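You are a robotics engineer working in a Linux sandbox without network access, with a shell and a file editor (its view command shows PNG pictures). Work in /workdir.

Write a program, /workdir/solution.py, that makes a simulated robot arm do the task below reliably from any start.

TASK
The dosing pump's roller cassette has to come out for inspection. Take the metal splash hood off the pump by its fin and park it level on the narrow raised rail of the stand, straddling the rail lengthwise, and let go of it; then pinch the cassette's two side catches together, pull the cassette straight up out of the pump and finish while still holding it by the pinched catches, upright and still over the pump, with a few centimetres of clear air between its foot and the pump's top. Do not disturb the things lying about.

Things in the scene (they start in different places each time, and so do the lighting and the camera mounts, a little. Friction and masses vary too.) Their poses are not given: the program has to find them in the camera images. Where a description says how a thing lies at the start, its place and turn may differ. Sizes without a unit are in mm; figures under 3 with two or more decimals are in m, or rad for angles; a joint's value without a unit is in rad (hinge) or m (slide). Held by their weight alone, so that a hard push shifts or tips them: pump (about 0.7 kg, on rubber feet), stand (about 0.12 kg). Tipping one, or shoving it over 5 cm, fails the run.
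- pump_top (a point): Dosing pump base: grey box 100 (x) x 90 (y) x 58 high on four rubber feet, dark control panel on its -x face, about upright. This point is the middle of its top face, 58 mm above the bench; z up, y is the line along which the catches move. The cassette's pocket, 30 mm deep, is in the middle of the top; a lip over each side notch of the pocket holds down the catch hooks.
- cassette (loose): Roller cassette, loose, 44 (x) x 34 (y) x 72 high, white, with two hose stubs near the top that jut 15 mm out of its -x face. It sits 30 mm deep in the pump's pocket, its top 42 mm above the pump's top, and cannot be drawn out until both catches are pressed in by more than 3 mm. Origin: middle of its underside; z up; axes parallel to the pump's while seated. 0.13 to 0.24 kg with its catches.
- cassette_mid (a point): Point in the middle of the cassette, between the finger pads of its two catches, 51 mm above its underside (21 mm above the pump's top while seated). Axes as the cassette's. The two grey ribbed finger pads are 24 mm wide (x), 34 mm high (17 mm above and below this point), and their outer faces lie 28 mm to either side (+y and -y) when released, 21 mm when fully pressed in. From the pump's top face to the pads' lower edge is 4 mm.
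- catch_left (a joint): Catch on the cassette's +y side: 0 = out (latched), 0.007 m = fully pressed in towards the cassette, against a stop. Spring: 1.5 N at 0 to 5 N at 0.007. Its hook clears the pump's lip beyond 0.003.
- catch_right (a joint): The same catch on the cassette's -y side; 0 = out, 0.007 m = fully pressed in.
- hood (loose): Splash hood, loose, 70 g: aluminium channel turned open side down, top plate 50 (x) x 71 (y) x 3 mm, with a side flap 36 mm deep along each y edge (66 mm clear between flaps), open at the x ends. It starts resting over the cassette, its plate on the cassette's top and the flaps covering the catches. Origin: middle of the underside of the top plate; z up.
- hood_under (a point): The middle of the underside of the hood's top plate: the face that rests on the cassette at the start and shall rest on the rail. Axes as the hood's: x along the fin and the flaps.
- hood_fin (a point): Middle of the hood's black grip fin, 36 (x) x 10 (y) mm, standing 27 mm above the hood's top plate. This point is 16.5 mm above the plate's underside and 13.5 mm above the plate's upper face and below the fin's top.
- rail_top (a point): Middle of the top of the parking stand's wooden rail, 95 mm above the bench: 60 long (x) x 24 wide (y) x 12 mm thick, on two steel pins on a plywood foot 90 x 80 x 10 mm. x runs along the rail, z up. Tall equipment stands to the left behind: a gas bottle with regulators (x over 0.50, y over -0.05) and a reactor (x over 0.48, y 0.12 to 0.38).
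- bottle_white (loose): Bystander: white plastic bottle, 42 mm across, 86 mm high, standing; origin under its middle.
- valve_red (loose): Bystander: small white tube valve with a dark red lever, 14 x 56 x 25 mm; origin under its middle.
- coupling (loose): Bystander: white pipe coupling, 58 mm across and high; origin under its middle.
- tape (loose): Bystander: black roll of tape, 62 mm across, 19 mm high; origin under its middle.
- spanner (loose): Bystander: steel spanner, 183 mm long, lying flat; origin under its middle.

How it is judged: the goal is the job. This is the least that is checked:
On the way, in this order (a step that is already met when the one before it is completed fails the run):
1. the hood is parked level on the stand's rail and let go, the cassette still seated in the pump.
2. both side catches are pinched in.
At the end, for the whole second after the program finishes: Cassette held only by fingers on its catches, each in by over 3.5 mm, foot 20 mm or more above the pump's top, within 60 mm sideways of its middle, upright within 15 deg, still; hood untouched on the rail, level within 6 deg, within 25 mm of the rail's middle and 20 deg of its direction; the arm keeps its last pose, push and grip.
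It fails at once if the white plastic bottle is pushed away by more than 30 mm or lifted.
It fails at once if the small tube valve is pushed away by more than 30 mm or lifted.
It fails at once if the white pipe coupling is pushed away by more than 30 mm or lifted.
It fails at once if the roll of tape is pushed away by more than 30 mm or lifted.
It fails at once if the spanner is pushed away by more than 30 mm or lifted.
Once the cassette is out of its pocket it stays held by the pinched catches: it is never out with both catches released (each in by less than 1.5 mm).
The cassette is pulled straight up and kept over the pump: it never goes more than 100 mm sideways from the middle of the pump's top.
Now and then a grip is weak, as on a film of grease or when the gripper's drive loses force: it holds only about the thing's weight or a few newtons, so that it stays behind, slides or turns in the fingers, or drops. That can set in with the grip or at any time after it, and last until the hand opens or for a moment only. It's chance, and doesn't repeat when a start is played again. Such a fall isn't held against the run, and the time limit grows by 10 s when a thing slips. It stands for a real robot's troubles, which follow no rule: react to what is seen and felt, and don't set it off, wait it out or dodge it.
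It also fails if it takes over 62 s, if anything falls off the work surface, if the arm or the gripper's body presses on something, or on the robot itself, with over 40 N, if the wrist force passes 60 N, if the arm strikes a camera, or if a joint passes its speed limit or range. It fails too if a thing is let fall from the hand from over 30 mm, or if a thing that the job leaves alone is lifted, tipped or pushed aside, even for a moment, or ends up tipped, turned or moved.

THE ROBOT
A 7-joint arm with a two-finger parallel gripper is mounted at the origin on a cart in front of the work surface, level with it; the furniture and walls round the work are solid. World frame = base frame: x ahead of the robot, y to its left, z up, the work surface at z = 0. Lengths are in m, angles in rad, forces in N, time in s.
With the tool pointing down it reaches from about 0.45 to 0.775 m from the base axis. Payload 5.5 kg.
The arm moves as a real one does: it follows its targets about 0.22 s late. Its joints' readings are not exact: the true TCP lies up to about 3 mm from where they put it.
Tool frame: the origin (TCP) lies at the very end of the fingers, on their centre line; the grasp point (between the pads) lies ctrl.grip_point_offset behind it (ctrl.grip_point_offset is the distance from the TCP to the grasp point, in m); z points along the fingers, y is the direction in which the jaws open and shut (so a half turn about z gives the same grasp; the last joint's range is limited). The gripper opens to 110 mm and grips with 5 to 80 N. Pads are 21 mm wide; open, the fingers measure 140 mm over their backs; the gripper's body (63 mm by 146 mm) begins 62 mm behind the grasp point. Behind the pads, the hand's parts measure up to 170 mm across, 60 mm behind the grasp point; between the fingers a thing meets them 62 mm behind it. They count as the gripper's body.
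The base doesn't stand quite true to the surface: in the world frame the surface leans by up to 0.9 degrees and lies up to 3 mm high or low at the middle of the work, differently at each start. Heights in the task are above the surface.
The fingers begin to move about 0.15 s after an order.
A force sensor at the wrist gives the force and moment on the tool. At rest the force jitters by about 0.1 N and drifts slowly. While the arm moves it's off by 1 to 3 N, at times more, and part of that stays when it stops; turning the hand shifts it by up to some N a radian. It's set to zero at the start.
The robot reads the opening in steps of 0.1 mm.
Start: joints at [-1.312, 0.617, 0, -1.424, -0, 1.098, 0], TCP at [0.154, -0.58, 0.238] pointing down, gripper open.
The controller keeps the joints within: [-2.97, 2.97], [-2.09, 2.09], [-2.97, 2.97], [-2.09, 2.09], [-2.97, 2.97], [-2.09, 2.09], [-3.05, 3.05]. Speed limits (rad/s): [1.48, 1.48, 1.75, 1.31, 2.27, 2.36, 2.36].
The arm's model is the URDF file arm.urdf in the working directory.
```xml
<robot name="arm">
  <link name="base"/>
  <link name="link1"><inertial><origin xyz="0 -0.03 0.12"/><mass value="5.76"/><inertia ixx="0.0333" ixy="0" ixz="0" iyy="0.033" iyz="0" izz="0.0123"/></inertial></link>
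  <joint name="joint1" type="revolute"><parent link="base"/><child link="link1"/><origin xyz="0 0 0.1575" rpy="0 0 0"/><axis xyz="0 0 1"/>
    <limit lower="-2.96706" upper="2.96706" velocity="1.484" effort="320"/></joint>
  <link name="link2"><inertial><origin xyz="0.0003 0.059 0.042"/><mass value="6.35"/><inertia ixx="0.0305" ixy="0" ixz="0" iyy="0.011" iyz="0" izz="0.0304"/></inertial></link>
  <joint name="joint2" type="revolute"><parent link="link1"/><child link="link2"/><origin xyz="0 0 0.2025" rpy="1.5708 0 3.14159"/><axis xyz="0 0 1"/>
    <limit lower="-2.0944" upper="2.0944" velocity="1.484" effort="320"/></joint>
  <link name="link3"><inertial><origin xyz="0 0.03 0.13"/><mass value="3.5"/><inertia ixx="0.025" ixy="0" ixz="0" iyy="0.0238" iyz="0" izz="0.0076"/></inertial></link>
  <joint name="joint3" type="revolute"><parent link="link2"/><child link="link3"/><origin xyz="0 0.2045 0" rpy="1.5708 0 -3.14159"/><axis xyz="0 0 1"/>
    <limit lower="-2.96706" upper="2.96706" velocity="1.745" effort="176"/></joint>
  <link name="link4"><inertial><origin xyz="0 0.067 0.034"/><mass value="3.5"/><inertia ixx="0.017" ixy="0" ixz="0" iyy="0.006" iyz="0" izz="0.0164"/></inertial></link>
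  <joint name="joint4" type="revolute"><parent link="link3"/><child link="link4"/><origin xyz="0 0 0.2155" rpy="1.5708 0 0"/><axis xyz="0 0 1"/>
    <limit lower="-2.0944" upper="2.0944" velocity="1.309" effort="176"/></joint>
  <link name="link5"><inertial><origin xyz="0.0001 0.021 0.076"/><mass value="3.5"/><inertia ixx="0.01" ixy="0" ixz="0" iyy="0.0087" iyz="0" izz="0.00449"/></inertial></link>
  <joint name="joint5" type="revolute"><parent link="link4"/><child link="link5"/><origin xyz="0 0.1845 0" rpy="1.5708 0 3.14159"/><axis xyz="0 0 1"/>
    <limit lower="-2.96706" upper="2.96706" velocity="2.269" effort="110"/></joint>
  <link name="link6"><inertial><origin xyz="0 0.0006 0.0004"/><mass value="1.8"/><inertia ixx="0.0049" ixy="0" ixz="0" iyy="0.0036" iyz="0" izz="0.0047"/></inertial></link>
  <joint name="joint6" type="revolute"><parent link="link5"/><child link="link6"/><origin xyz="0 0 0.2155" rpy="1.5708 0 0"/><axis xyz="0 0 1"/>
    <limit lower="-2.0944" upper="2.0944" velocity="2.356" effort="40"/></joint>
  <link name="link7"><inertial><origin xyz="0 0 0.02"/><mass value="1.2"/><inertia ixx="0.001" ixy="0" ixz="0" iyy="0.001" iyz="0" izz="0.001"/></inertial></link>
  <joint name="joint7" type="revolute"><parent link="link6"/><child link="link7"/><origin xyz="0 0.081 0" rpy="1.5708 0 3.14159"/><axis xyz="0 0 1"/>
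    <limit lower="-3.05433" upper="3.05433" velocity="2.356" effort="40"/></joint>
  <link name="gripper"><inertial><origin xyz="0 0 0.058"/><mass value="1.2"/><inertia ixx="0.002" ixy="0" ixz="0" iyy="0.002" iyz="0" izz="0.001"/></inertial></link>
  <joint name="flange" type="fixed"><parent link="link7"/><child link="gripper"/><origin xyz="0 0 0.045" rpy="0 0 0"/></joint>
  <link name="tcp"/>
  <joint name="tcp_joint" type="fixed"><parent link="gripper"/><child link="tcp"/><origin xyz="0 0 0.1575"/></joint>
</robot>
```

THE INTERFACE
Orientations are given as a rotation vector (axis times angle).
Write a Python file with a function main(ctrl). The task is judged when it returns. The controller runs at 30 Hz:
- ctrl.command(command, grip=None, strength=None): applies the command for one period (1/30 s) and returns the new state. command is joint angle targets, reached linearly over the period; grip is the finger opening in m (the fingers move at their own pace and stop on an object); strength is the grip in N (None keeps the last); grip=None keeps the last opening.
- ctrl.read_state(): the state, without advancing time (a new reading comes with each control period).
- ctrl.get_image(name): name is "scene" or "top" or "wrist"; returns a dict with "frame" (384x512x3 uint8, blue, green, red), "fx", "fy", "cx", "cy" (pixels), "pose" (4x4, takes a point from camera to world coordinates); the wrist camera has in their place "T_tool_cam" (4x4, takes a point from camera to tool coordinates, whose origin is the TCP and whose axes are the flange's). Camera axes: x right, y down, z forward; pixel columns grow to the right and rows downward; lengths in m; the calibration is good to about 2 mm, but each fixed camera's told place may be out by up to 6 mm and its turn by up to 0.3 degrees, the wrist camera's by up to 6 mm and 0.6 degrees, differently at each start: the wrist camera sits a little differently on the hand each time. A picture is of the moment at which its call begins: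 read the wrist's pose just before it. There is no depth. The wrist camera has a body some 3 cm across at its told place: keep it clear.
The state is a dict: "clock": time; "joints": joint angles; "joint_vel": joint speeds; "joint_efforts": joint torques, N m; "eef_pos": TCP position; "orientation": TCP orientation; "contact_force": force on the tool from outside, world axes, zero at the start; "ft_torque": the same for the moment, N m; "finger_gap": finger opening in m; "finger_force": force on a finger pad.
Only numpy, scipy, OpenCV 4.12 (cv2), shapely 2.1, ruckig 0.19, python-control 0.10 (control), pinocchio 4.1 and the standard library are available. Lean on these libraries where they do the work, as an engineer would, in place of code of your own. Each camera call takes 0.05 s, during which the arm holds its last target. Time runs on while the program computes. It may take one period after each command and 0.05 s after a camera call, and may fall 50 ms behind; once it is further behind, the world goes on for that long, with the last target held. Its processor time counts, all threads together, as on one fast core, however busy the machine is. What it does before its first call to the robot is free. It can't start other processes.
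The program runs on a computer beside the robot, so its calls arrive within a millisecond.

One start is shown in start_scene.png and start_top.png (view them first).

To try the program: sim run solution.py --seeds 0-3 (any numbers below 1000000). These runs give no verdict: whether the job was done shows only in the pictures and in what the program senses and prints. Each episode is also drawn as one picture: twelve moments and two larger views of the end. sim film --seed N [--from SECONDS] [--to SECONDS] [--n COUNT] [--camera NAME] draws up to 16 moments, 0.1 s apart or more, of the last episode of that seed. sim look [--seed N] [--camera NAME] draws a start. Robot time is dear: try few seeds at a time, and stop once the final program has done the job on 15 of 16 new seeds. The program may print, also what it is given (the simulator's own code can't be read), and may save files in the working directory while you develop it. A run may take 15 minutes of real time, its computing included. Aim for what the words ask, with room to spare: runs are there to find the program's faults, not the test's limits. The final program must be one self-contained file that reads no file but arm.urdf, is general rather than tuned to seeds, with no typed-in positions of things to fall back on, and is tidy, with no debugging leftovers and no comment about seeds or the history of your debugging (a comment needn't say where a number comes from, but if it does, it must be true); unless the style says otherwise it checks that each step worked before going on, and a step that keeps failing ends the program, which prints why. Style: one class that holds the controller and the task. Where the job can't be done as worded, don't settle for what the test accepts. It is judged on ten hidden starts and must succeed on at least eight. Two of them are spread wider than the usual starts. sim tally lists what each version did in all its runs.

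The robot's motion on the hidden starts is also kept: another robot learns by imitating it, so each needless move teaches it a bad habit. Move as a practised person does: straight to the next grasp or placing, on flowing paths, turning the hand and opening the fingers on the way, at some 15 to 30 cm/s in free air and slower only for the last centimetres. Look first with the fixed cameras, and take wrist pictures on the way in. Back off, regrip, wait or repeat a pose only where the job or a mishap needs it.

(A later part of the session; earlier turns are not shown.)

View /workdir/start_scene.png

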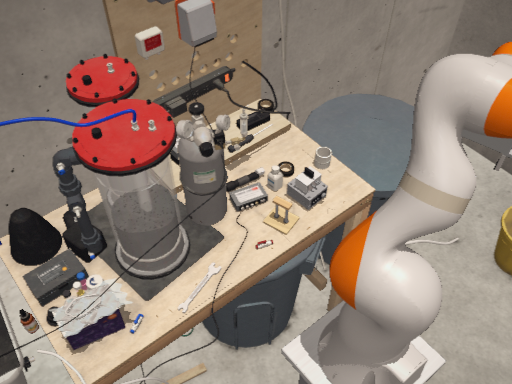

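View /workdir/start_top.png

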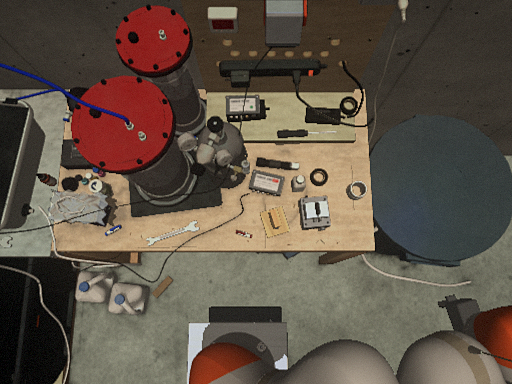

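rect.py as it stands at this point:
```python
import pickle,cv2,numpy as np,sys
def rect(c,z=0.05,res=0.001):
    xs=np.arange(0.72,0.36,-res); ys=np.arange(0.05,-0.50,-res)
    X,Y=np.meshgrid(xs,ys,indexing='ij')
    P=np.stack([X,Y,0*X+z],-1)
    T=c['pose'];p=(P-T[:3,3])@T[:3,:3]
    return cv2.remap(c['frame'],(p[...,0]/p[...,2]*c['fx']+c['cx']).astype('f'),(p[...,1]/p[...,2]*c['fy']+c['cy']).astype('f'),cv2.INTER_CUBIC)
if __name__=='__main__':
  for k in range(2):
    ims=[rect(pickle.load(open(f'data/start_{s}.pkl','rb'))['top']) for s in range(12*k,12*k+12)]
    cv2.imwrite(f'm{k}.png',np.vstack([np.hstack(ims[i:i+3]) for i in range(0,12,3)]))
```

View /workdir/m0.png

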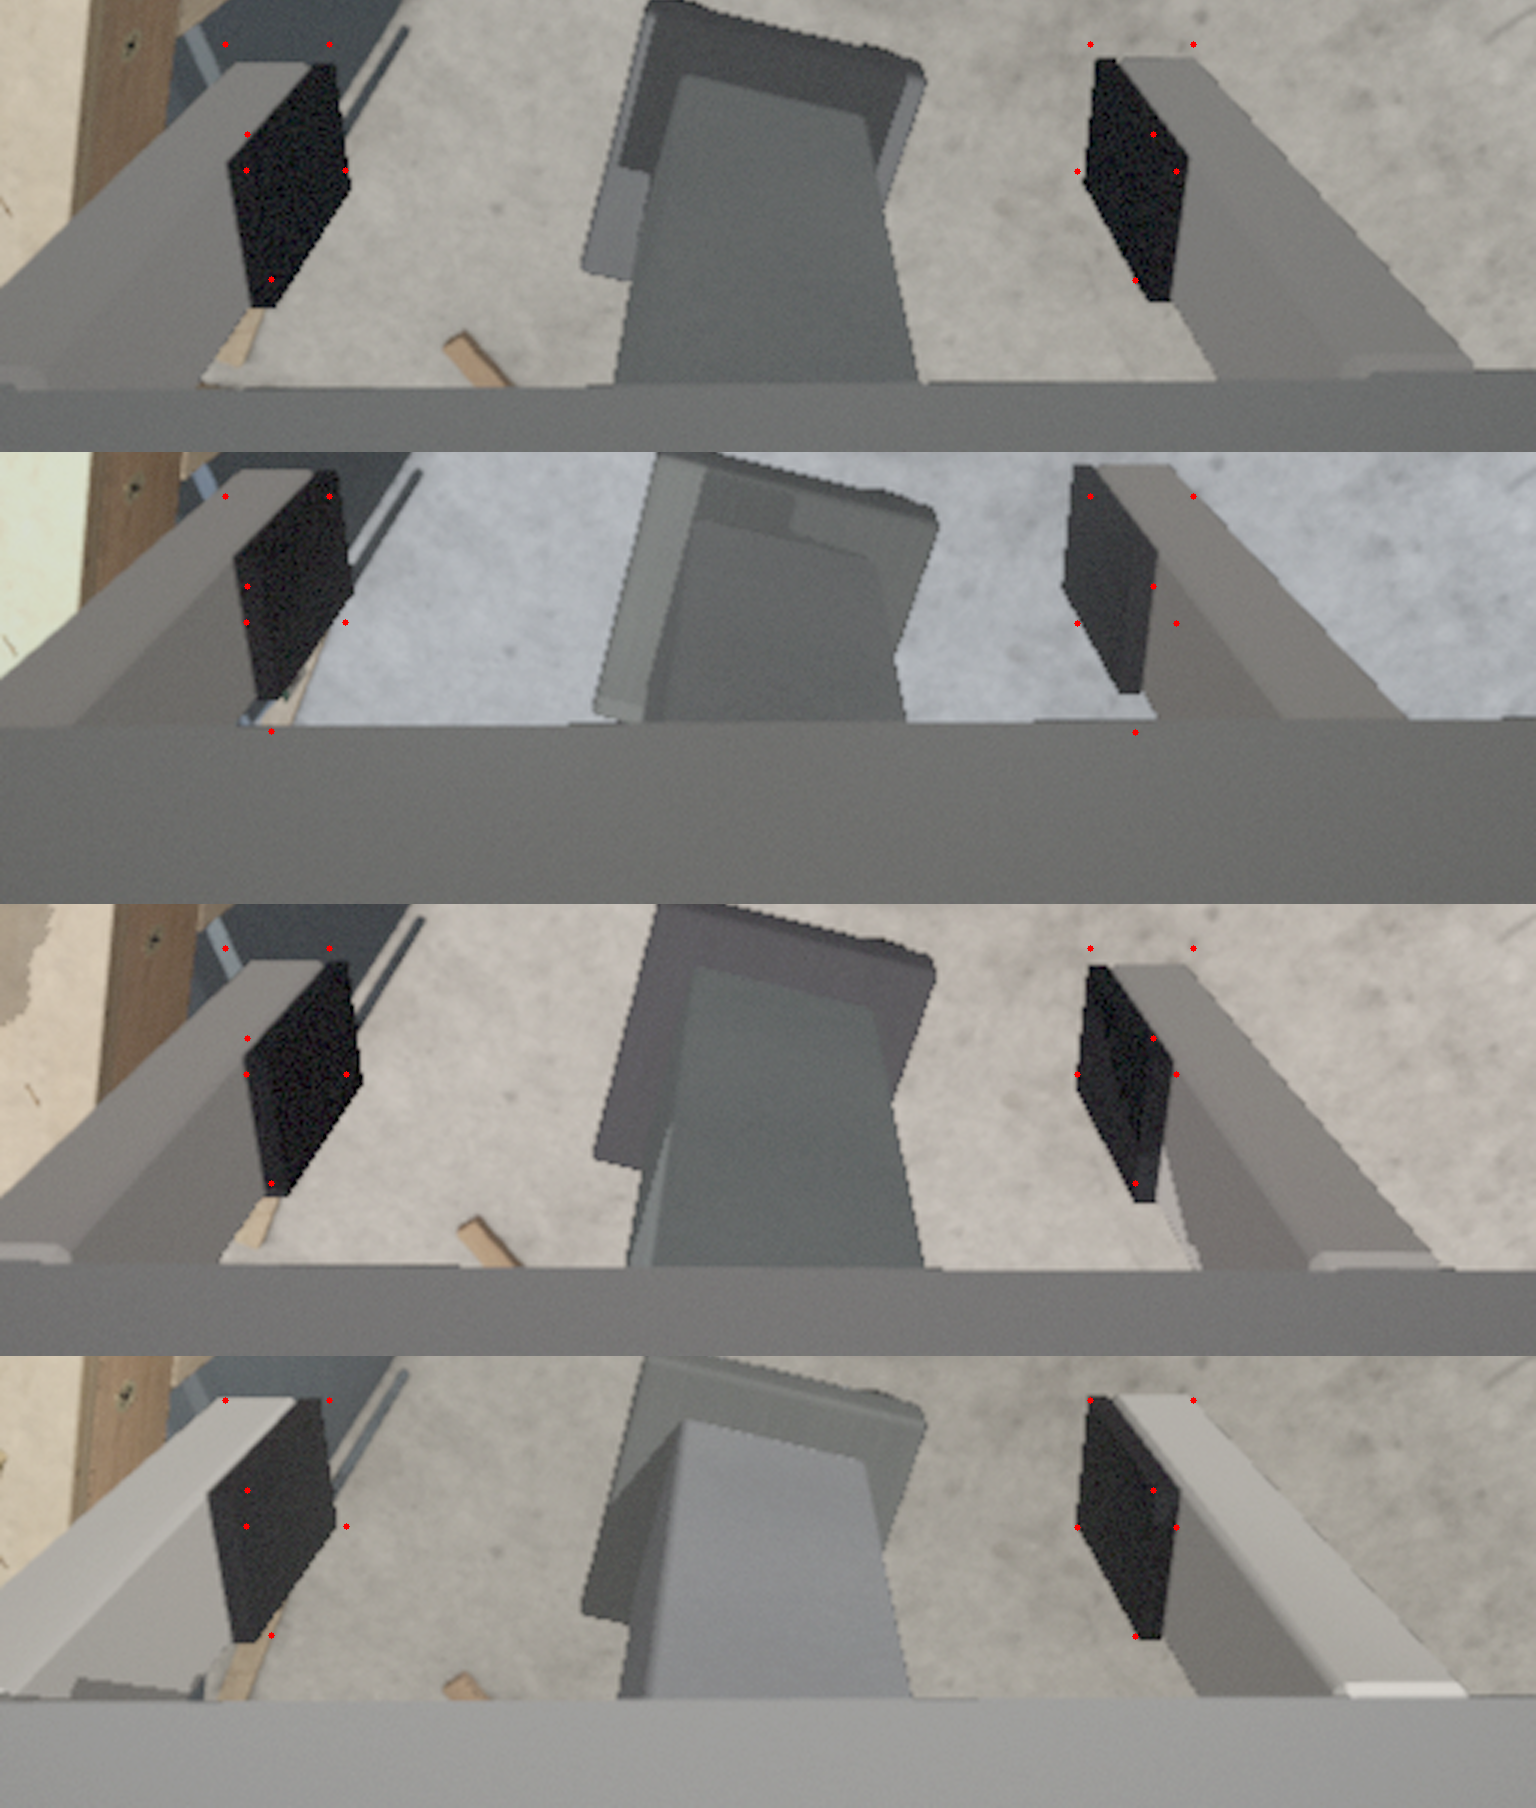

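```bash
cd /workdir; cat > vis.py <<'E'
import itertools
import cv2
import numpy as np
from scipy.optimize import least_squares
from scipy.spatial.transform import Rotation

cv2.setNumThreads(1)
MM = 1e-3


def pose(xyz=(0, 0, 0), rotvec=(0, 0, 0)):
    T = np.eye(4)
    T[:3, :3] = cv2.Rodrigues(np.array(rotvec, float))[0]
    T[:3, 3] = xyz
    return T


def inverse(T):
    return np.linalg.inv(T)


def apply(T, points):
    return points @ T[:3, :3].T + T[:3, 3]


def yaw_of(T):
    return np.arctan2(T[1, 0], T[0, 0])


def box(size_x, size_y, z0, z1, x=0, y=0):
    return MM * np.array([[x - size_x / 2, y - size_y / 2, z0], [x + size_x / 2, y + size_y / 2, z1]])


def hidden(eye, points, boxes):
    """Which points have one of the boxes between them and the eye."""
    if not len(boxes):
        return np.zeros(len(points), bool)
    boxes = np.asarray(boxes)
    ray = (eye - points + 1e-9).T[None]
    a = (boxes[:, 0, :, None] + 0.05 * MM - points.T) / ray
    b = (boxes[:, 1, :, None] - 0.05 * MM - points.T) / ray
    enter, leave = np.minimum(a, b).max(1), np.maximum(a, b).min(1)
    return ((enter < leave) & (leave > 0) & (enter < 1)).any(0)


class Shape:
    def __init__(self, boxes, covers=(), step=4 * MM, outline_only=False):
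        self.solids = np.array(list(boxes) + list(covers))
        self.outline_only = outline_only
        rows = []
        for corners, axis, i, j in itertools.product(boxes, range(3), (0, 1), (0, 1)):
            a, b = (axis + 1) % 3, (axis + 2) % 3
            length = corners[1, axis] - corners[0, axis]
            n = int(length / step)
            for k in range(n):
                row = np.zeros((4, 3))
                row[0, [axis, a, b]] = corners[0, axis] + length * (k + 0.5) / n, corners[i, a], corners[j, b]
                row[1, axis], row[2, a], row[3, b] = 1, 2 * i - 1, 2 * j - 1
                rows.append(row)
        self.points, self.tangents, self.face_a, self.face_b = np.array(rows).transpose(1, 0, 2)

    def edges(self, view, T):
        eye = apply(inverse(T), view.pose[:3, 3])
        ray = eye - self.points
        a, b = (ray * self.face_a).sum(1) > 0, (ray * self.face_b).sum(1) > 0
        keep = np.flatnonzero(a ^ b if self.outline_only else a | b)
        keep = keep[~hidden(eye, self.points[keep], self.solids)]
        world = apply(T, self.points[keep])
        for frame, solids in view.blockers:
            back = inverse(frame)
            free = ~hidden(apply(back, view.pose[:3, 3]), apply(back, world), solids)
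            keep, world = keep[free], world[free]
        pixels = view.project(world)
        along = view.project(world + MM * self.tangents[keep] @ T[:3, :3].T) - pixels
        normals = along[:, ::-1] * (1, -1) / (np.linalg.norm(along, axis=1, keepdims=True) + 1e-9)
        inside = ((pixels > 4) & (pixels < np.array(view.image.shape[1::-1]) - 5)).all(1)
        return self.points[keep][inside], pixels[inside], normals[inside]


class View:
    BINS = 12
    def __init__(self, shot, camera_pose, blockers=()):
        self.image = np.sqrt(shot["frame"].astype(np.float32) * 255)
        self.focal = np.array([shot["fx"], shot["fy"]])
        self.centre = np.array([shot["cx"], shot["cy"]])
        self.pose = camera_pose
        self.blockers = list(blockers)

    def project(self, points):
        p = (points - self.pose[:3, 3]) @ self.pose[:3, :3]
        return p[..., :2] / np.maximum(p[..., 2:], 1e-3) * self.focal + self.centre

    def profiles(self, pixels, normals, reach):
        """Edge strength along each normal, one column per pixel from -reach to reach."""
        across = np.arange(-reach - 1, reach + 2)[None, :, None] * normals[:, None]
        tangents = (normals[:, ::-1] * (1, -1))[:, None]
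        colours = sum(cv2.remap(self.image, (pixels[:, None] + across + s * tangents).astype(np.float32), None,
                                cv2.INTER_LINEAR, borderMode=cv2.BORDER_REPLICATE) for s in (-1.2, 0, 1.2)) / 3
        return np.linalg.norm(colours[:, 2:] - colours[:, :-2], axis=2)

    def match(self, pixels, normals, reach):
        s = self.profiles(pixels, normals, reach + 1)
        left, mid, right = s[:, :-2], s[:, 1:-1], s[:, 2:]
        offsets = np.arange(-reach, reach + 1)
        merit = np.where((mid >= left) & (mid > right) & (mid > 6), np.sqrt(mid), 0) * np.exp(-(offsets / reach) ** 2)
        rows, best = np.arange(len(s)), merit.argmax(1)
        l, m, r = left[rows, best], mid[rows, best], right[rows, best]
        found = merit[rows, best] > 0
        shift = offsets[best] + 0.5 * (l - r) / np.where(found, l - 2 * m + r, -1)
        return pixels + shift[:, None] * normals, found


def fit(shape, views, start, prior, spread, reaches=(5, 3, 2)):
    """Fit pose"""
    spread = np.array(spread, float)
    def place(x):
        T = prior.copy()
        T[:3, :3] = cv2.Rodrigues(x[3:] * spread[3:])[0] @ prior[:3, :3]
        T[:3, 3] += x[:3] * spread[:3]
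        return T
    x = np.r_[start[:3, 3] - prior[:3, 3], Rotation.from_matrix(start[:3, :3] @ prior[:3, :3].T).as_rotvec()] / spread
    for reach in reaches:
        matches, total = [], 0
        for view in views:
            points, pixels, normals = shape.edges(view, place(x))
            if len(points):
                seen, found = view.match(pixels, normals, reach)
                matches.append((view, points[found], seen[found], normals[found]))
                total += len(points)
        if total < 12:
            return start, 0.0
        def misses(x):
            T = place(x)
            return np.concatenate([((v.project(apply(T, p)) - s) * n).sum(1) for v, p, s, n in matches])
        scale = reach / 4
        def residuals(x):
            e = misses(x) / scale
            return np.r_[0.5 * np.sign(e) * np.sqrt(np.log1p(e * e)), x]
        x = least_squares(residuals, x, method="lm", max_nfev=40, xtol=1e-3, ftol=1e-3, diff_step=None).x
    return place(x), np.sum(np.abs(misses(x)) < 0.8) / total
E
cat > dbg.py <<'E'
from vis import *
def draw(view,items,k=3,crop=None):
    im=(view.image**2/255); im=(255*(im/255)**.8).clip(0,255).astype('u1')
    im=cv2.resize(im,None,fx=k,fy=k,interpolation=cv2.INTER_CUBIC)
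    allp=[]
    for (sh,T),col in zip(items,[(0,0,255),(255,0,0),(0,200,0),(255,0,255)]):
        _,px,_=sh.edges(view,T);allp+=list(px)
        for u,v in px: cv2.circle(im,(int(round((u+.5)*k-.5)),int(round((v+.5)*k-.5))),1,col,-1)
    if crop:
        c=(np.mean(allp,0)*k).astype(int) if allp else np.array([256,192])*k
        im=cv2.getRectSubPix(im,crop,(float(c[0]),float(c[1])))
    return im
def tile(ims,n,name='m0.png'):
    ims=list(ims)
    while len(ims)%n: ims.append(ims[0]*0)
    cv2.imwrite(name,np.vstack([np.hstack(ims[i:i+n]) for i in range(0,len(ims),n)]))
E
cat > t_pad.py <<'E'
from dbg import *
import pickle,time
np.set_printoptions(precision=2,suppress=True)
def pads(gap,t=3,L=25,w=21):
    return Shape([box(w,t,-L,0,y=s*(gap/MM+t)/2) for s in(-1,1)],step=1.4*MM,outline_only=True)
def cal(d,**k):
    c=d['wrist'];v=View(c,c['T_tool_cam']);sh=pads(d['state']['finger_gap'],**k)
    # dark silhouette correlation
    m=np.zeros((384,512),'f')
    for b in sh.solids:
        cv2.fillConvexPoly(m,cv2.convexHull(np.round(v.project(np.array(list(itertools.product(*b.T))))).astype('i')),1)
    x,y,w,h=cv2.boundingRect(m.astype('u1'));x-=5;y-=5;w+=10;h+=10
    mask=cv2.dilate(m,np.ones((9,9)))[y:y+h,x:x+w]
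    t=m[y:y+h,x:x+w]; t=t/t.sum()-(mask-t)/(mask-t).sum()
    r=cv2.matchTemplate(np.minimum(v.image.mean(2),150)[y-25:y+h+25,x-25:x+w+25],t,cv2.TM_CCORR)
    s=np.array(cv2.minMaxLoc(r)[2])-25
    T0=pose(v.pose[:3,:3]@np.r_[s/v.focal*0.14,0])
    T,q=fit(sh,[v],T0,np.eye(4),[.004]*3+[.006]*3,reaches=(8,5,3,2))
    return v,sh,T,q
D=[pickle.load(open(f'data/start_{s}.pkl','rb')) for s in range(24)]
for k in [dict(t=t,L=L) for t in(2.5,3,3.5) for L in (24,25,26)]+[dict(w=20),dict(w=22)]:
    R=[cal(d,**k) for d in D]
    print(k,np.mean([r[3] for r in R]).round(3),np.min([r[3] for r in R]).round(3))
for d in D:
    t=time.process_time();v,sh,T,q=cal(d);C=inverse(T)@v.pose
    print((C[:3,3]-v.pose[:3,3])*1e3,np.degrees(Rotation.from_matrix(T[:3,:3]).as_rotvec()),round(q,2),round(time.process_time()-t,3))
tile([draw(v,[(sh,T)],crop=(1200,330)) for v,sh,T,q in map(cal,D[:4])],1)
E
OMP_NUM_THREADS=1 python3 t_pad.py
```

View /workdir/m0.png

```text
{'t': 2.5, 'L': 24} 0.765 0.371
{'t': 2.5, 'L': 25} 0.765 0.735
{'t': 2.5, 'L': 26} 0.872 0.794
{'t': 3, 'L': 24} 0.777 0.75
{'t': 3, 'L': 25} 0.852 0.794
{'t': 3, 'L': 26} 0.992 0.971
{'t': 3.5, 'L': 24} 0.623 0.478
{'t': 3.5, 'L': 25} 0.734 0.588
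{'t': 3.5, 'L': 26} 0.703 0.621
{'w': 20} 0.742 0.606
{'w': 22} 0.58 0.463
[-2.34  1.    1.59] [-0.2  -0.01 -0.25] 0.84 0.032
[-1.47 -5.09  0.73] [-0.1  0.  -0.2] 0.82 0.032
[-3.65 -0.27 -1.01] [ 0.16 -0.03  0.19] 0.9 0.03
[ 1.27 -0.72  2.25] [-0.11 -0.   -0.11] 0.85 0.033
[ 1.75 -0.86 -4.9 ] [-0.19 -0.04 -0.33] 0.85 0.033
[ 4.89  0.52 -2.97] [ 0.06 -0.04  0.17] 0.9 0.031
[0.74 0.85 4.13] [-0.12 -0.01 -0.19] 0.86 0.049
[ 0.82 -3.09  0.95] [-0.02  0.08 -0.37] 0.88 0.036
[-0.64 -3.14  1.  ] [ 0.14 -0.01  0.21] 0.88 0.029
[0.7  1.52 1.42] [-0.03 -0.1   0.  ] 0.8 0.032
[-2.78 -4.79 -3.11] [-0.15 -0.02 -0.24] 0.88 0.03
[-3.99  0.49 -2.29] [ 0.15 -0.01  0.08] 0.86 0.034
[ 2.85 -1.24  3.5 ] [-0.11 -0.03  0.  ] 0.82 0.043
[0.6  2.11 2.45] [ 0.02 -0.09  0.08] 0.86 0.031
[-1.79  0.54  0.93] [-0.06 -0.05 -0.03] 0.79 0.03
[ 2.21 -6.24  3.44] [-0.12  0.13 -0.04] 0.82 0.04
[-2.16 -1.87  3.03] [-0.01  0.    0.08] 0.82 0.032
[ 4.33 -1.89  3.44] [ 0.08 -0.04  0.24] 0.86 0.039
[-2.54  0.05  3.9 ] [ 0.03 -0.03  0.18] 0.85 0.03
[-0.84 -4.03 -0.15] [ 0.08 -0.1   0.23] 0.86 0.03
[ 1.2  -0.62  2.06] [-0.14  0.02 -0.15] 0.82 0.031
[ 2.7  -1.18  1.09] [ 0.1   0.   -0.11] 0.85 0.033
[-1.59 -0.37 -2.23] [-0.06 -0.07 -0.22] 0.9 0.03
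[-0.28 -0.48  4.57] [0.11 0.03 0.15] 0.89 0.032
```

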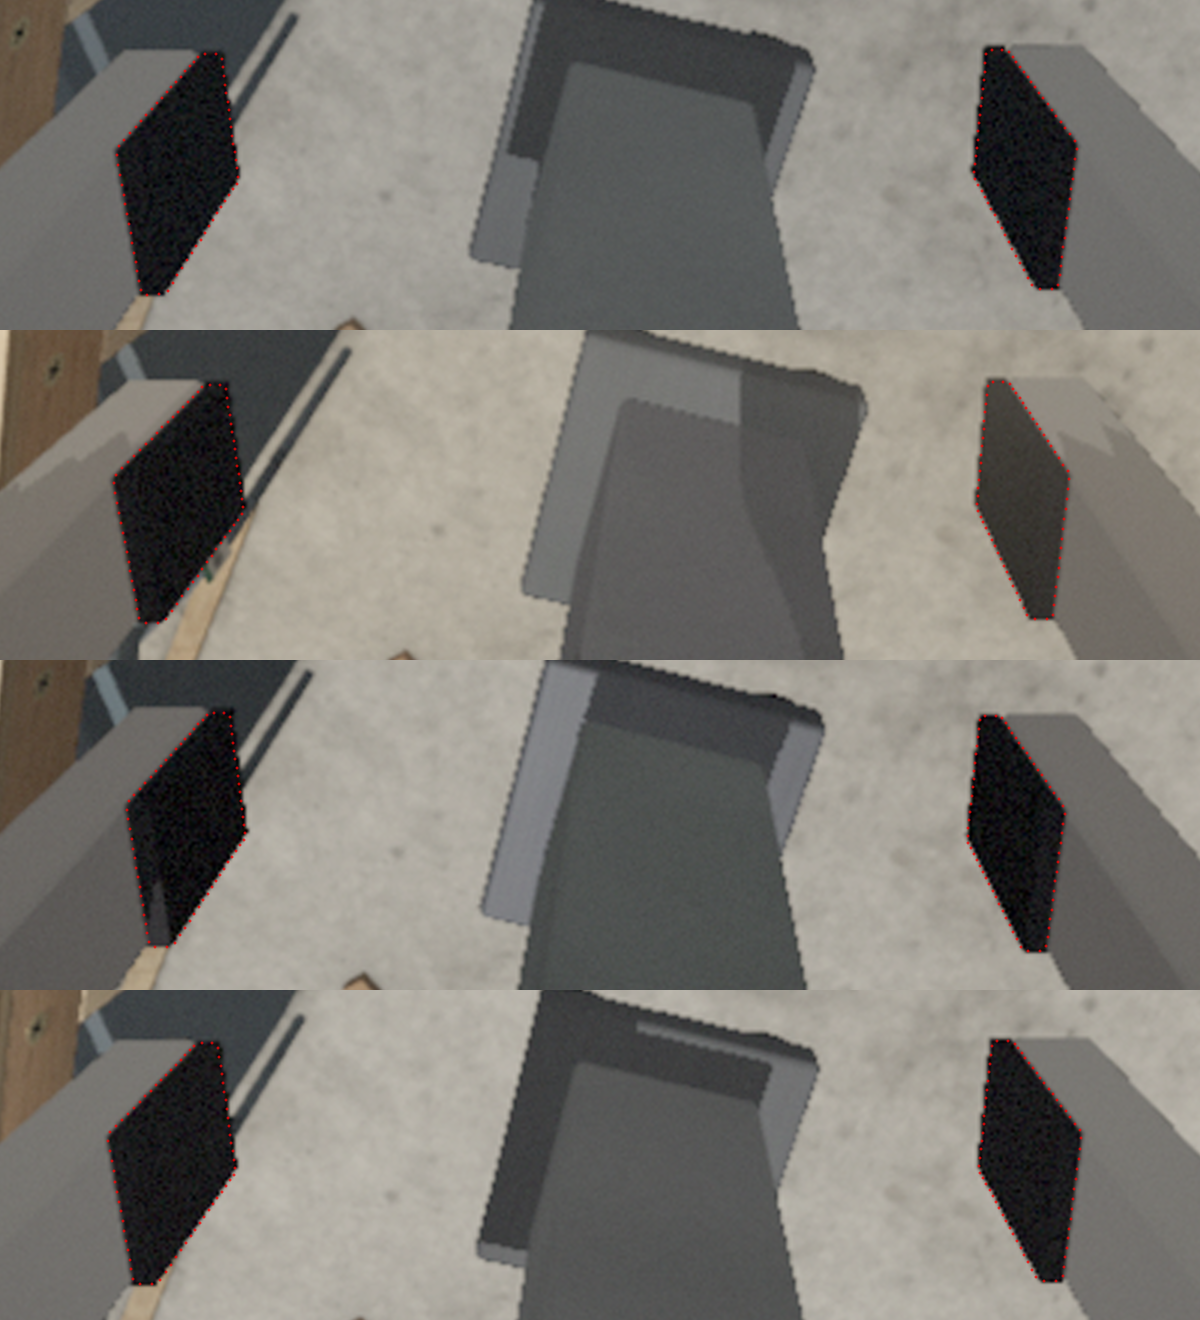

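```bash
cd /workdir; cat >> vis.py <<'E'


def direction_field(view, blur):
    gx, gy = (cv2.Sobel(view.image, cv2.CV_32F, *d, scale=0.25) for d in ((1, 0), (0, 1)))
    xx, yy, xy = (cv2.transform(a * b, np.ones((1, 3))) for a, b in ((gx, gx), (gy, gy), (gx, gy)))
    field = cv2.merge([xx - yy, 2 * xy]) / (xx + yy + 20.0 ** 2)[..., None]
    return cv2.GaussianBlur(field, (0, 0), blur)


def score_grid(shape, view, field, base, shifts, yaws):
    """Edge agreement of the shape at base, turned by each yaw and moved by each shift."""
    K = np.array([[view.focal[0], 0, view.centre[0]], [0, view.focal[1], view.centre[1]], [0, 0, 1]])
    P = K @ view.pose[:3, :3].T
    moved = (P @ shifts.T).astype(np.float32)[:, None, :]
    scores = np.zeros((len(yaws), len(shifts)))
    for k, yaw in enumerate(yaws):
        T = base.copy()
        T[:3, :3] = pose(rotvec=(0, 0, yaw))[:3, :3] @ base[:3, :3]
        points, _, n = shape.edges(view, T)
        if len(points) < 8:
            continue
        u, v, w = (P @ (apply(T, points) - view.pose[:3, 3]).T).astype(np.float32)[:, :, None] + moved
        seen = cv2.remap(field, u / w, v / w, cv2.INTER_NEAREST)
        scores[k] = ((n[:, 0] ** 2 - n[:, 1] ** 2).astype(np.float32) @ seen[..., 0] + (2 * n[:, 0] * n[:, 1]).astype(np.float32) @ seen[..., 1]) / len(n)
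    return scores

HOOD = [box(50, 71, 0, 3), box(36, 10, 3, 30), box(50, 2.5, -36, 0, y=34.25), box(50, 2.5, -36, 0, y=-34.25)]
def raised(boxes, dz): return [b + (0, 0, dz * MM) for b in boxes]
PUMP = [box(100, 90, 4, 58)]
STAND = [box(90, 80, 0, 10), box(60, 24, 83, 95)]
PINS = [box(8, 8, 10, 83, x=s * 19) for s in (-1, 1)]
E
cat > t_co.py <<'E'
from dbg import *
import pickle,time
from scipy.ndimage import maximum_filter
np.set_printoptions(precision=3,suppress=True)
shp={'pump':Shape(PUMP+raised(HOOD,100),[box(44,34,58,100)],step=12*MM),'stand':Shape(STAND+PINS,step=12*MM)}
fine={'pump':Shape(PUMP+raised(HOOD,100),[box(44,34,58,100)],step=5*MM),'stand':Shape(STAND+PINS,step=5*MM)}
def coarse(d):
    V=[View(d[n],d[n]['pose']) for n in('top','scene')]
    F=[direction_field(v,0.8) for v in V]
    xs=np.arange(.38,.72,.005);ys=np.arange(-.48,.04,.005);yaws=np.radians(np.arange(-48,49,8))
    G=np.stack(np.meshgrid(xs,ys,[0],indexing='ij'),-1).reshape(-1,3);c=G.mean(0)
    out={}
    for n,sh in shp.items():
        S=[score_grid(sh,v,f,pose(c),G-c,yaws).reshape(len(yaws),len(xs),len(ys)) for v,f in zip(V,F)]
        tot=S[0]+maximum_filter(S[1],(1,5,5))
        k,i,j=np.unravel_index(tot.argmax(),tot.shape)
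        b=tot.max();t2=tot.copy();t2[:,max(i-8,0):i+9,max(j-8,0):j+9]=0
        T=pose((xs[i],ys[j],0),(0,0,yaws[k]))
        T1,q=fit(fine[n],V[:1],T,T,[.01,.01,.001,1e-4,1e-4,.2],reaches=(3,2))
        T2,q2=fit(fine[n],V[1:],T1,T1,[.01,.01,.001,1e-4,1e-4,.2],reaches=(5,3,2))
        out[n]=(T1,T2,b,t2.max(),q,q2)
    return V,out
if __name__=='__main__':
  ims=[];res={}
  for s in range(24):
    d=pickle.load(open(f'data/start_{s}.pkl','rb'))
    t=time.process_time();V,o=coarse(d);t=time.process_time()-t
    res[s]=o
    print(s,round(t,2),*[f"{n} {T[:2,3]} {np.degrees(yaw_of(T)):.1f} d{((T2-T)[:2,3]*1e3).round()} {np.degrees(yaw_of(T2)-yaw_of(T)):.1f} sc {b:.2f}/{b2:.2f} q {q:.2f} {q2:.2f} |" for n,(T,T2,b,b2,q,q2) in o.items()])
    ims.append(draw(V[0],[(fine[n],o[n][0]) for n in o],crop=(400,220)))
  tile(ims,4);pickle.dump(res,open('coarse.pkl','wb'))
E
OMP_NUM_THREADS=1 python3 t_co.py
```

View /workdir/m0.png

```text
0 0.71 pump [ 0.473 -0.155] 14.4 d[-12.   2.] 4.6 sc 0.85/0.34 q 0.61 0.68 | stand [ 0.542 -0.407] 0.8 d[-13.   4.] 0.1 sc 0.81/0.56 q 0.66 0.56 |
1 0.6 pump [ 0.457 -0.104] 17.3 d[ 6. -4.] 1.3 sc 0.93/0.32 q 0.78 0.68 | stand [ 0.496 -0.361] -1.1 d[4. 1.] -1.8 sc 0.90/0.49 q 0.58 0.73 |
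2 0.62 pump [ 0.56  -0.355] -16.9 d[-13.  14.] 0.4 sc 0.85/0.35 q 0.73 0.67 | stand [ 0.462 -0.09 ] -17.1 d[-8. 10.] -0.9 sc 0.60/0.59 q 0.72 0.69 |
3 0.6 pump [ 0.453 -0.155] 4.1 d[1. 5.] 1.9 sc 0.93/0.31 q 0.77 0.74 | stand [ 0.474 -0.372] -11.9 d[3. 6.] -1.6 sc 0.75/0.45 q 0.63 0.63 |
4 0.58 pump [ 0.567 -0.35 ] -18.1 d[ 8. -3.] 0.6 sc 1.01/0.33 q 0.69 0.76 | stand [ 0.459 -0.145] -13.9 d[ 3. -2.] 0.6 sc 0.71/0.50 q 0.73 0.70 |
5 0.6 pump [ 0.475 -0.343] 16.2 d[ 7. -0.] 0.6 sc 0.91/0.35 q 0.77 0.76 | stand [ 0.481 -0.126] 15.7 d[5. 3.] -1.7 sc 0.80/0.49 q 0.58 0.73 |
6 0.6 pump [ 0.582 -0.384] -6.2 d[7. 2.] 0.7 sc 0.93/0.32 q 0.71 0.72 | stand [ 0.452 -0.19 ] -8.1 d[6. 3.] -0.6 sc 0.71/0.49 q 0.68 0.51 |
7 0.58 pump [ 0.457 -0.229] 1.4 d[-12.   4.] 1.8 sc 0.94/0.39 q 0.67 0.65 | stand [ 0.483 -0.093] 2.6 d[-8.  2.] -1.7 sc 0.78/0.52 q 0.64 0.74 |
8 0.61 pump [ 0.476 -0.304] 9.3 d[11. -3.] -0.2 sc 0.96/0.36 q 0.82 0.82 | stand [ 0.454 -0.186] -0.5 d[11. -1.] 1.5 sc 0.73/0.43 q 0.62 0.63 |
9 0.6 pump [ 0.471 -0.166] 3.9 d[-10.   3.] 1.7 sc 0.94/0.44 q 0.68 0.65 | stand [ 0.459 -0.287] 19.2 d[-9.  4.] -4.7 sc 0.76/0.57 q 0.65 0.70 |
10 0.6 pump [ 0.546 -0.388] -14.1 d[ 0. -0.] 3.2 sc 0.86/0.33 q 0.72 0.66 | stand [ 0.453 -0.16 ] 15.7 d[-0.  1.] -2.7 sc 0.76/0.54 q 0.70 0.75 |
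11 0.6 pump [ 0.492 -0.381] -1.3 d[2. 0.] 0.4 sc 0.81/0.30 q 0.77 0.62 | stand [ 0.537 -0.225] -17.8 d[-1.  3.] -1.1 sc 0.61/0.47 q 0.55 0.71 |
12 0.53 pump [ 0.47  -0.202] -16.4 d[ 2. -8.] 1.3 sc 0.88/0.36 q 0.72 0.68 | stand [ 0.445 -0.359] -17.0 d[ 5. -7.] -1.1 sc 0.87/0.50 q 0.65 0.68 |
13 0.46 pump [ 0.487 -0.354] 14.7 d[-6. -4.] 1.8 sc 0.90/0.34 q 0.72 0.63 | stand [ 0.48  -0.218] -4.3 d[-5. -2.] -0.2 sc 0.88/0.50 q 0.74 0.73 |
14 0.51 pump [ 0.447 -0.088] 15.6 d[3. 1.] -1.1 sc 0.88/0.32 q 0.77 0.73 | stand [ 0.54  -0.387] 8.3 d[3. 3.] 0.2 sc 0.90/0.45 q 0.71 0.77 |
15 0.49 pump [ 0.478 -0.097] -0.8 d[-7. -2.] -1.6 sc 0.91/0.35 q 0.86 0.61 | stand [ 0.55  -0.381] -21.4 d[-8.  4.] 1.4 sc 0.90/0.51 q 0.73 0.74 |
16 0.46 pump [ 0.525 -0.229] -7.5 d[ 1. 11.] 3.5 sc 1.00/0.37 q 0.68 0.70 | stand [ 0.463 -0.382] 14.6 d[ 1. 13.] 1.2 sc 0.85/0.54 q 0.62 0.66 |
17 0.52 pump [ 0.515 -0.351] -11.7 d[8. 3.] 2.5 sc 0.96/0.30 q 0.70 0.64 | stand [ 0.47  -0.096] -4.7 d[10.  3.] 1.8 sc 0.66/0.53 q 0.56 0.58 |
18 0.56 pump [ 0.459 -0.16 ] -17.6 d[-3. -4.] -1.1 sc 0.93/0.36 q 0.81 0.74 | stand [ 0.52  -0.327] 3.4 d[-5. -3.] -0.9 sc 0.88/0.46 q 0.55 0.74 |
19 0.61 pump [ 0.463 -0.111] 13.6 d[-8. -6.] -0.1 sc 0.85/0.39 q 0.55 0.71 | stand [ 0.471 -0.264] -16.0 d[-8. -1.] -2.5 sc 0.73/0.51 q 0.65 0.71 |
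20 0.44 pump [ 0.485 -0.215] -8.2 d[ 2. -4.] 3.2 sc 0.82/0.28 q 0.68 0.60 | stand [ 0.458 -0.368] -17.1 d[ 4. -1.] -0.8 sc 0.76/0.47 q 0.65 0.67 |
21 0.45 pump [ 0.53  -0.296] -17.1 d[ 4. -9.] -0.9 sc 0.91/0.42 q 0.73 0.70 | stand [ 0.481 -0.134] -15.9 d[ 3. -5.] 0.1 sc 0.77/0.51 q 0.64 0.67 |
22 0.47 pump [ 0.499 -0.249] -6.6 d[-12.   7.] 3.0 sc 0.87/0.36 q 0.68 0.77 | stand [ 0.46  -0.373] 8.0 d[-9. 10.] -0.3 sc 0.75/0.53 q 0.66 0.68 |
23 0.52 pump [ 0.511 -0.341] -16.2 d[-0.  1.] 0.9 sc 0.79/0.31 q 0.62 0.66 | stand [ 0.45  -0.169] -11.3 d[-5.  4.] -0.7 sc 0.55/0.44 q 0.73 0.67 |
```

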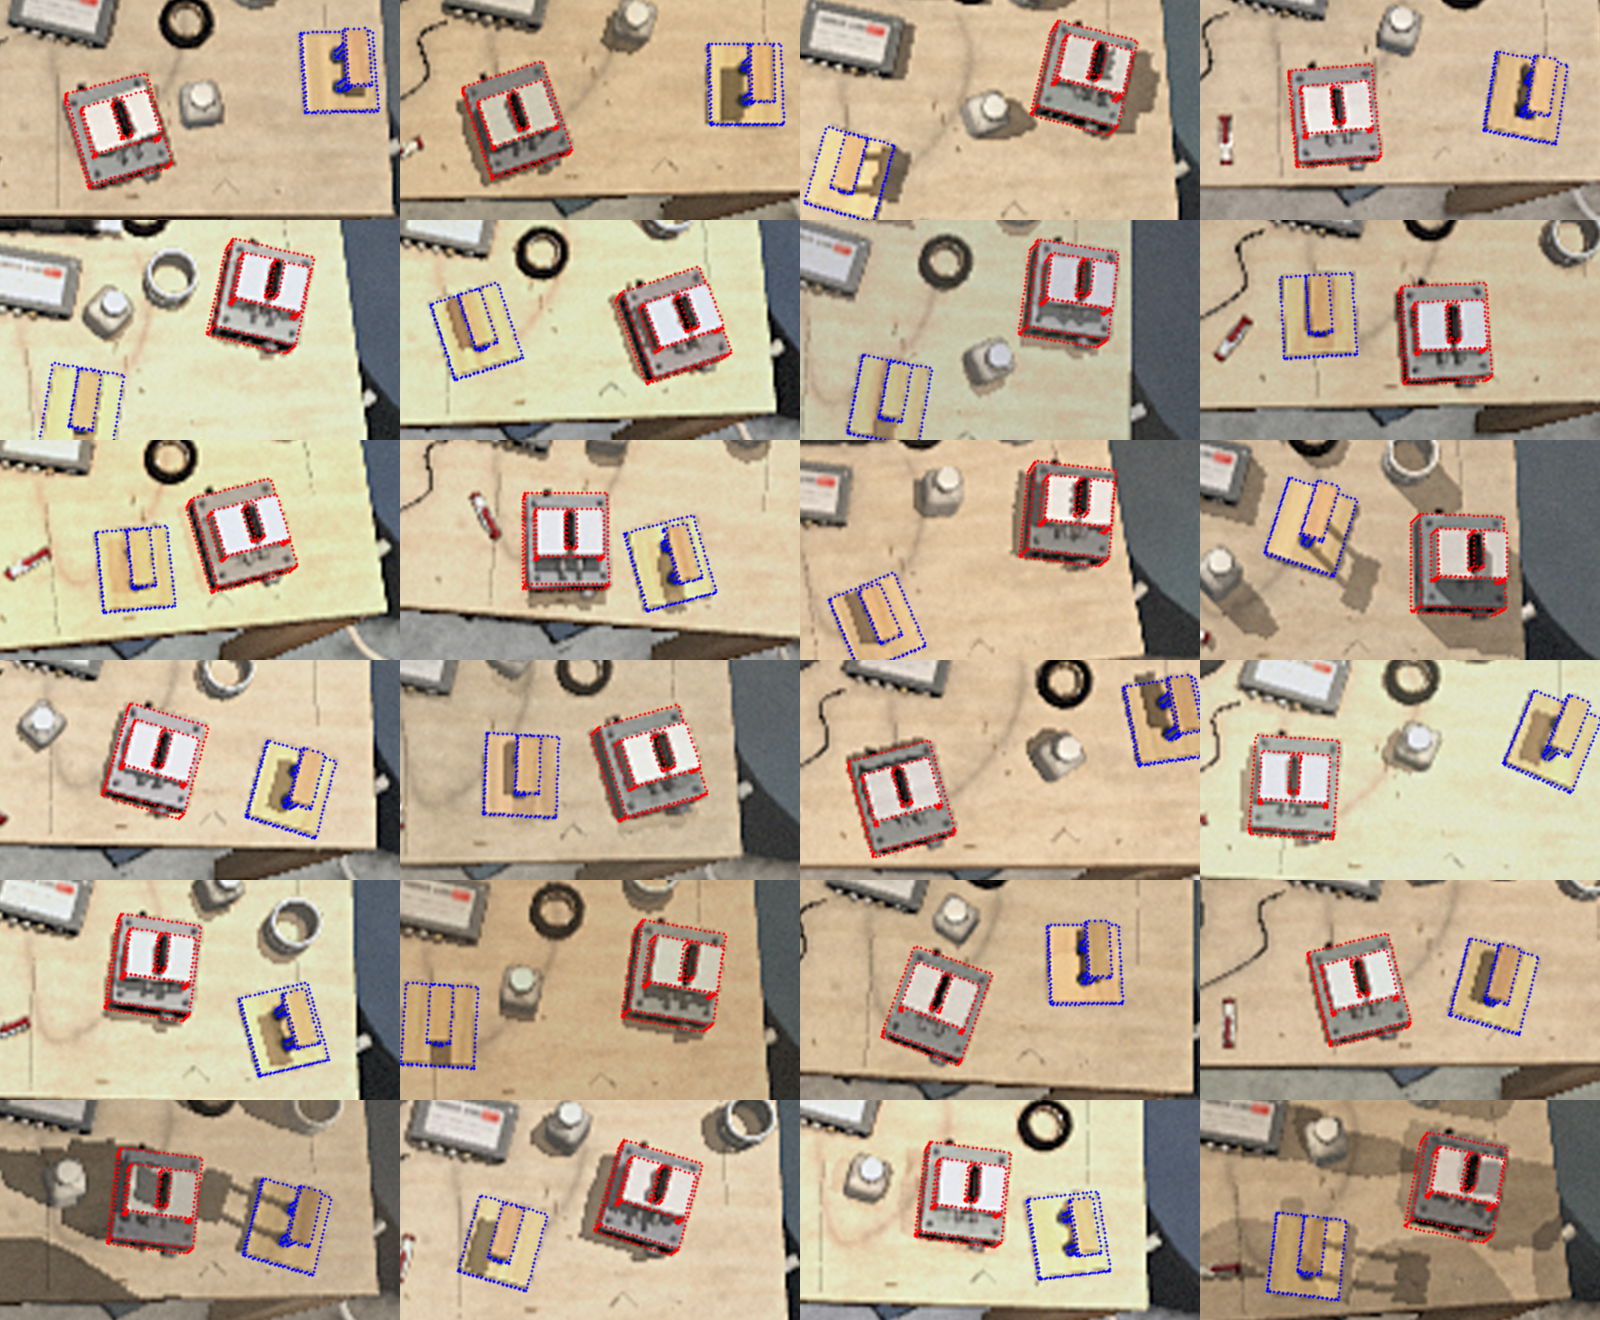

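```bash
cd /workdir; cat > explore.py <<'E'
import sys; sys.path.insert(0,'/workdir')
import pickle, time
import pinocchio as pin, ruckig
from vis import *
from t_co import coarse
DT=1/30
def pads(gap): return Shape([box(21,3,-26,0,y=s*(gap/MM+3)/2) for s in(-1,1)],step=1.4*MM,outline_only=True)
def cal(c,gap):
    v=View(c,c['T_tool_cam']);sh=pads(gap)
    m=np.zeros((384,512),'f')
    for b in sh.solids:
        cv2.fillConvexPoly(m,cv2.convexHull(np.round(v.project(np.array(list(itertools.product(*b.T))))).astype('i')),1)
    x,y,w,h=cv2.boundingRect(m.astype('u1'));x-=5;y-=5;w+=10;h+=10
    mask=cv2.dilate(m,np.ones((9,9)))[y:y+h,x:x+w]
    t=m[y:y+h,x:x+w]; t=t/t.sum()-(mask-t)/(mask-t).sum()
    r=cv2.matchTemplate(np.minimum(v.image.mean(2),150)[y-25:y+h+25,x-25:x+w+25],t,cv2.TM_CCORR)
    s=np.array(cv2.minMaxLoc(r)[2])-25
    T,q=fit(sh,[v],pose(v.pose[:3,:3]@np.r_[s/v.focal*0.14,0]),np.eye(4),[.004]*3+[.006]*3,reaches=(8,5,3,2))
    return inverse(T)@v.pose
DOWN=pose(rotvec=(0,np.pi,0))
class R:
    def __init__(s,ctrl):
        s.c=ctrl;s.m=pin.buildModelFromUrdf('arm.urdf');s.d=s.m.createData();s.f=s.m.getFrameId('tcp')
        s.st=ctrl.read_state();s.q=s.st['joints'].copy();T=pose(s.st['eef_pos'],s.st['orientation'])@inverse(DOWN)
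        s.goal=np.r_[T[:3,3],yaw_of(T)];s.moves=[];s.t=0;s.log=[];s.pics=[];s.grip=None;s.strength=None;s.tag=''
    def go(s,p,v=.25,a=.8):
        d=np.array(p)-s.goal;L=max(np.linalg.norm(d[:3]),abs(d[3])*.2,1e-6)
        i=ruckig.InputParameter(1);i.target_position=[L];i.max_velocity=[v];i.max_acceleration=[a];i.max_jerk=[6]
        tr=ruckig.Trajectory(1);ruckig.Ruckig(1).calculate(i,tr);s.moves.append((s.t,tr,d,L));s.goal=np.array(p,float)
    def left(s): return max([t+tr.duration-s.t for t,tr,d,L in s.moves]+[-9])
    def step(s):
        s.t+=DT
        p=s.goal-sum(d*(1-tr.at_time(min(s.t-t,tr.duration))[0][0]/L) for t,tr,d,L in s.moves)
        T=pose(p[:3],(0,0,p[3]))@DOWN
        for _ in range(3):
            J=pin.computeFrameJacobian(s.m,s.d,s.q,s.f,pin.LOCAL_WORLD_ALIGNED);pin.framesForwardKinematics(s.m,s.d,s.q);M=s.d.oMf[s.f]
            e=np.r_[T[:3,3]-M.translation,pin.log3(T[:3,:3]@M.rotation.T)];k=[0,1,3,4,5,6]
            s.q[k]+=np.linalg.solve(J[:,k],e)
        s.st=s.c.command(s.q.copy(),s.grip,s.strength);s.log.append(dict(s.st,p=p,tag=s.tag))
    def run(s,left=0):
        while s.left()>left: s.step()
    def wait(s,t):
        for _ in range(round(t*30)): s.step()
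    def look(s,tag):
        st=s.c.read_state();c=s.c.get_image('wrist');s.pics.append((tag,st,c))
        return View(c,pose(st['eef_pos'],st['orientation'])@s.mount)
def main(ctrl):
    r=R(ctrl);d={n:ctrl.get_image(n) for n in('top','scene','wrist')}
    r.mount=cal(d['wrist'],r.st['finger_gap'])
    V,o=coarse(d);P=o['pump'][0];S=o['stand'][0];P0=P.copy()
    pump=Shape(PUMP+raised(HOOD,100),[box(44,34,58,100)])
    at=lambda T,z:np.r_[T[:2,3],T[2,3]+z,yaw_of(T)]
    try:
        r.grip=.045;r.strength=30
        r.go(at(P,.19));r.run(1.0);r.look('in0');r.run(.6);r.look('in1');r.run(.2);r.look('in2');r.run();r.wait(.5)
        v=r.look('hover')
        f=direction_field(v,1.5);g=np.arange(-.02,.021,.002);G=np.stack(np.meshgrid(g,g,[0]),-1).reshape(-1,3);Y=np.radians([-4,-2,0,2,4])
        sc=score_grid(pump,v,f,P,G,Y);k,i=np.unravel_index(sc.argmax(),sc.shape)
        P=pose(P[:3,3]+G[i],(0,0,yaw_of(P)+Y[k]))
        P,q=fit(pump,[v],P,P,[.01,.01,.004,.005,.005,.1]);print('pump',P[:3,3],(P-P0)[:3,3],q)
        S[:3,3]+=(P-P0)[:3,3]
        r.go(at(P,.145),.1);r.run();r.wait(.4);r.look('low');r.go(at(P,.108),.1);r.run();r.wait(.4);r.look('at')
        r.tag='close';r.grip=0;r.wait(1.0);r.look('closed');r.tag='lift'
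        r.go(at(P,.158),.12);r.run(.2);r.look('lift');r.run();r.wait(.3);r.look('lifted');r.tag='carry'
        r.go(at(S,.158));r.run(.6);r.look('c0');r.run(.35);r.look('c1');r.run(.1);r.look('c2');r.run();r.wait(.4);r.look('over')
        r.tag='down';r.go(at(S,.109),.1);r.run();r.wait(.3);r.look('near');f0=r.st['contact_force'][2];r.tag='creep'
        for _ in range(60):
            r.goal[2]-=.006*DT;r.step()
            if r.st['contact_force'][2]-f0>3:break
        r.tag='touch';r.wait(.5);r.look('touch');r.tag='open';r.grip=.045;r.wait(.6);r.look('open')
        r.go(at(S,.15),.12);r.run();r.wait(.2);r.look('left');r.grip=.07
        r.tag='back';r.go(at(P,.15));r.run(.4);r.look('b0');r.run();r.wait(.4);r.look('cas')
        r.go(at(P,.11),.1);r.run();r.wait(.4);r.look('cas2');r.go(at(P,.0675),.06);r.run();r.wait(.4);r.look('cas3')
        r.tag='pinch';r.grip=0;r.wait(1.2);r.look('pinched');r.tag='pull'
        if abs(r.st['finger_gap']-.042)<.003:
            r.go(at(P,.1375),.05);r.run(.8);r.look('pull');r.run();r.wait(.6);r.look('end')
        d['top2']=ctrl.get_image('top');d['scene2']=ctrl.get_image('scene')
    finally:
        pickle.dump(dict(log=r.log,pics=r.pics,mount=r.mount,P=P,S=S,d=d),open(f'data/ex_{int(P0[0,3]*1000)}.pkl','wb'))
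E
sim run explore.py --seeds 9; ls data/ex* pics
```

```text
seed 9: ran (23.16 s, 0.31 s of it while the program computed)
  peaks (forces smoothed over 0.04 s; joint_speed as a share of its limit): {'wrist_N': 49.19, 'joint_speed': 0.35}
  printed:
    pump [ 0.46  -0.169 -0.005] [-0.011 -0.003 -0.005] 0.4867549668874172
seed 9 drawn, picture: /workdir/pics/film_27_9.png
1 run
data/ex_470.pkl

pics:
film_27_9.png
look_1.png
look_2.png
```

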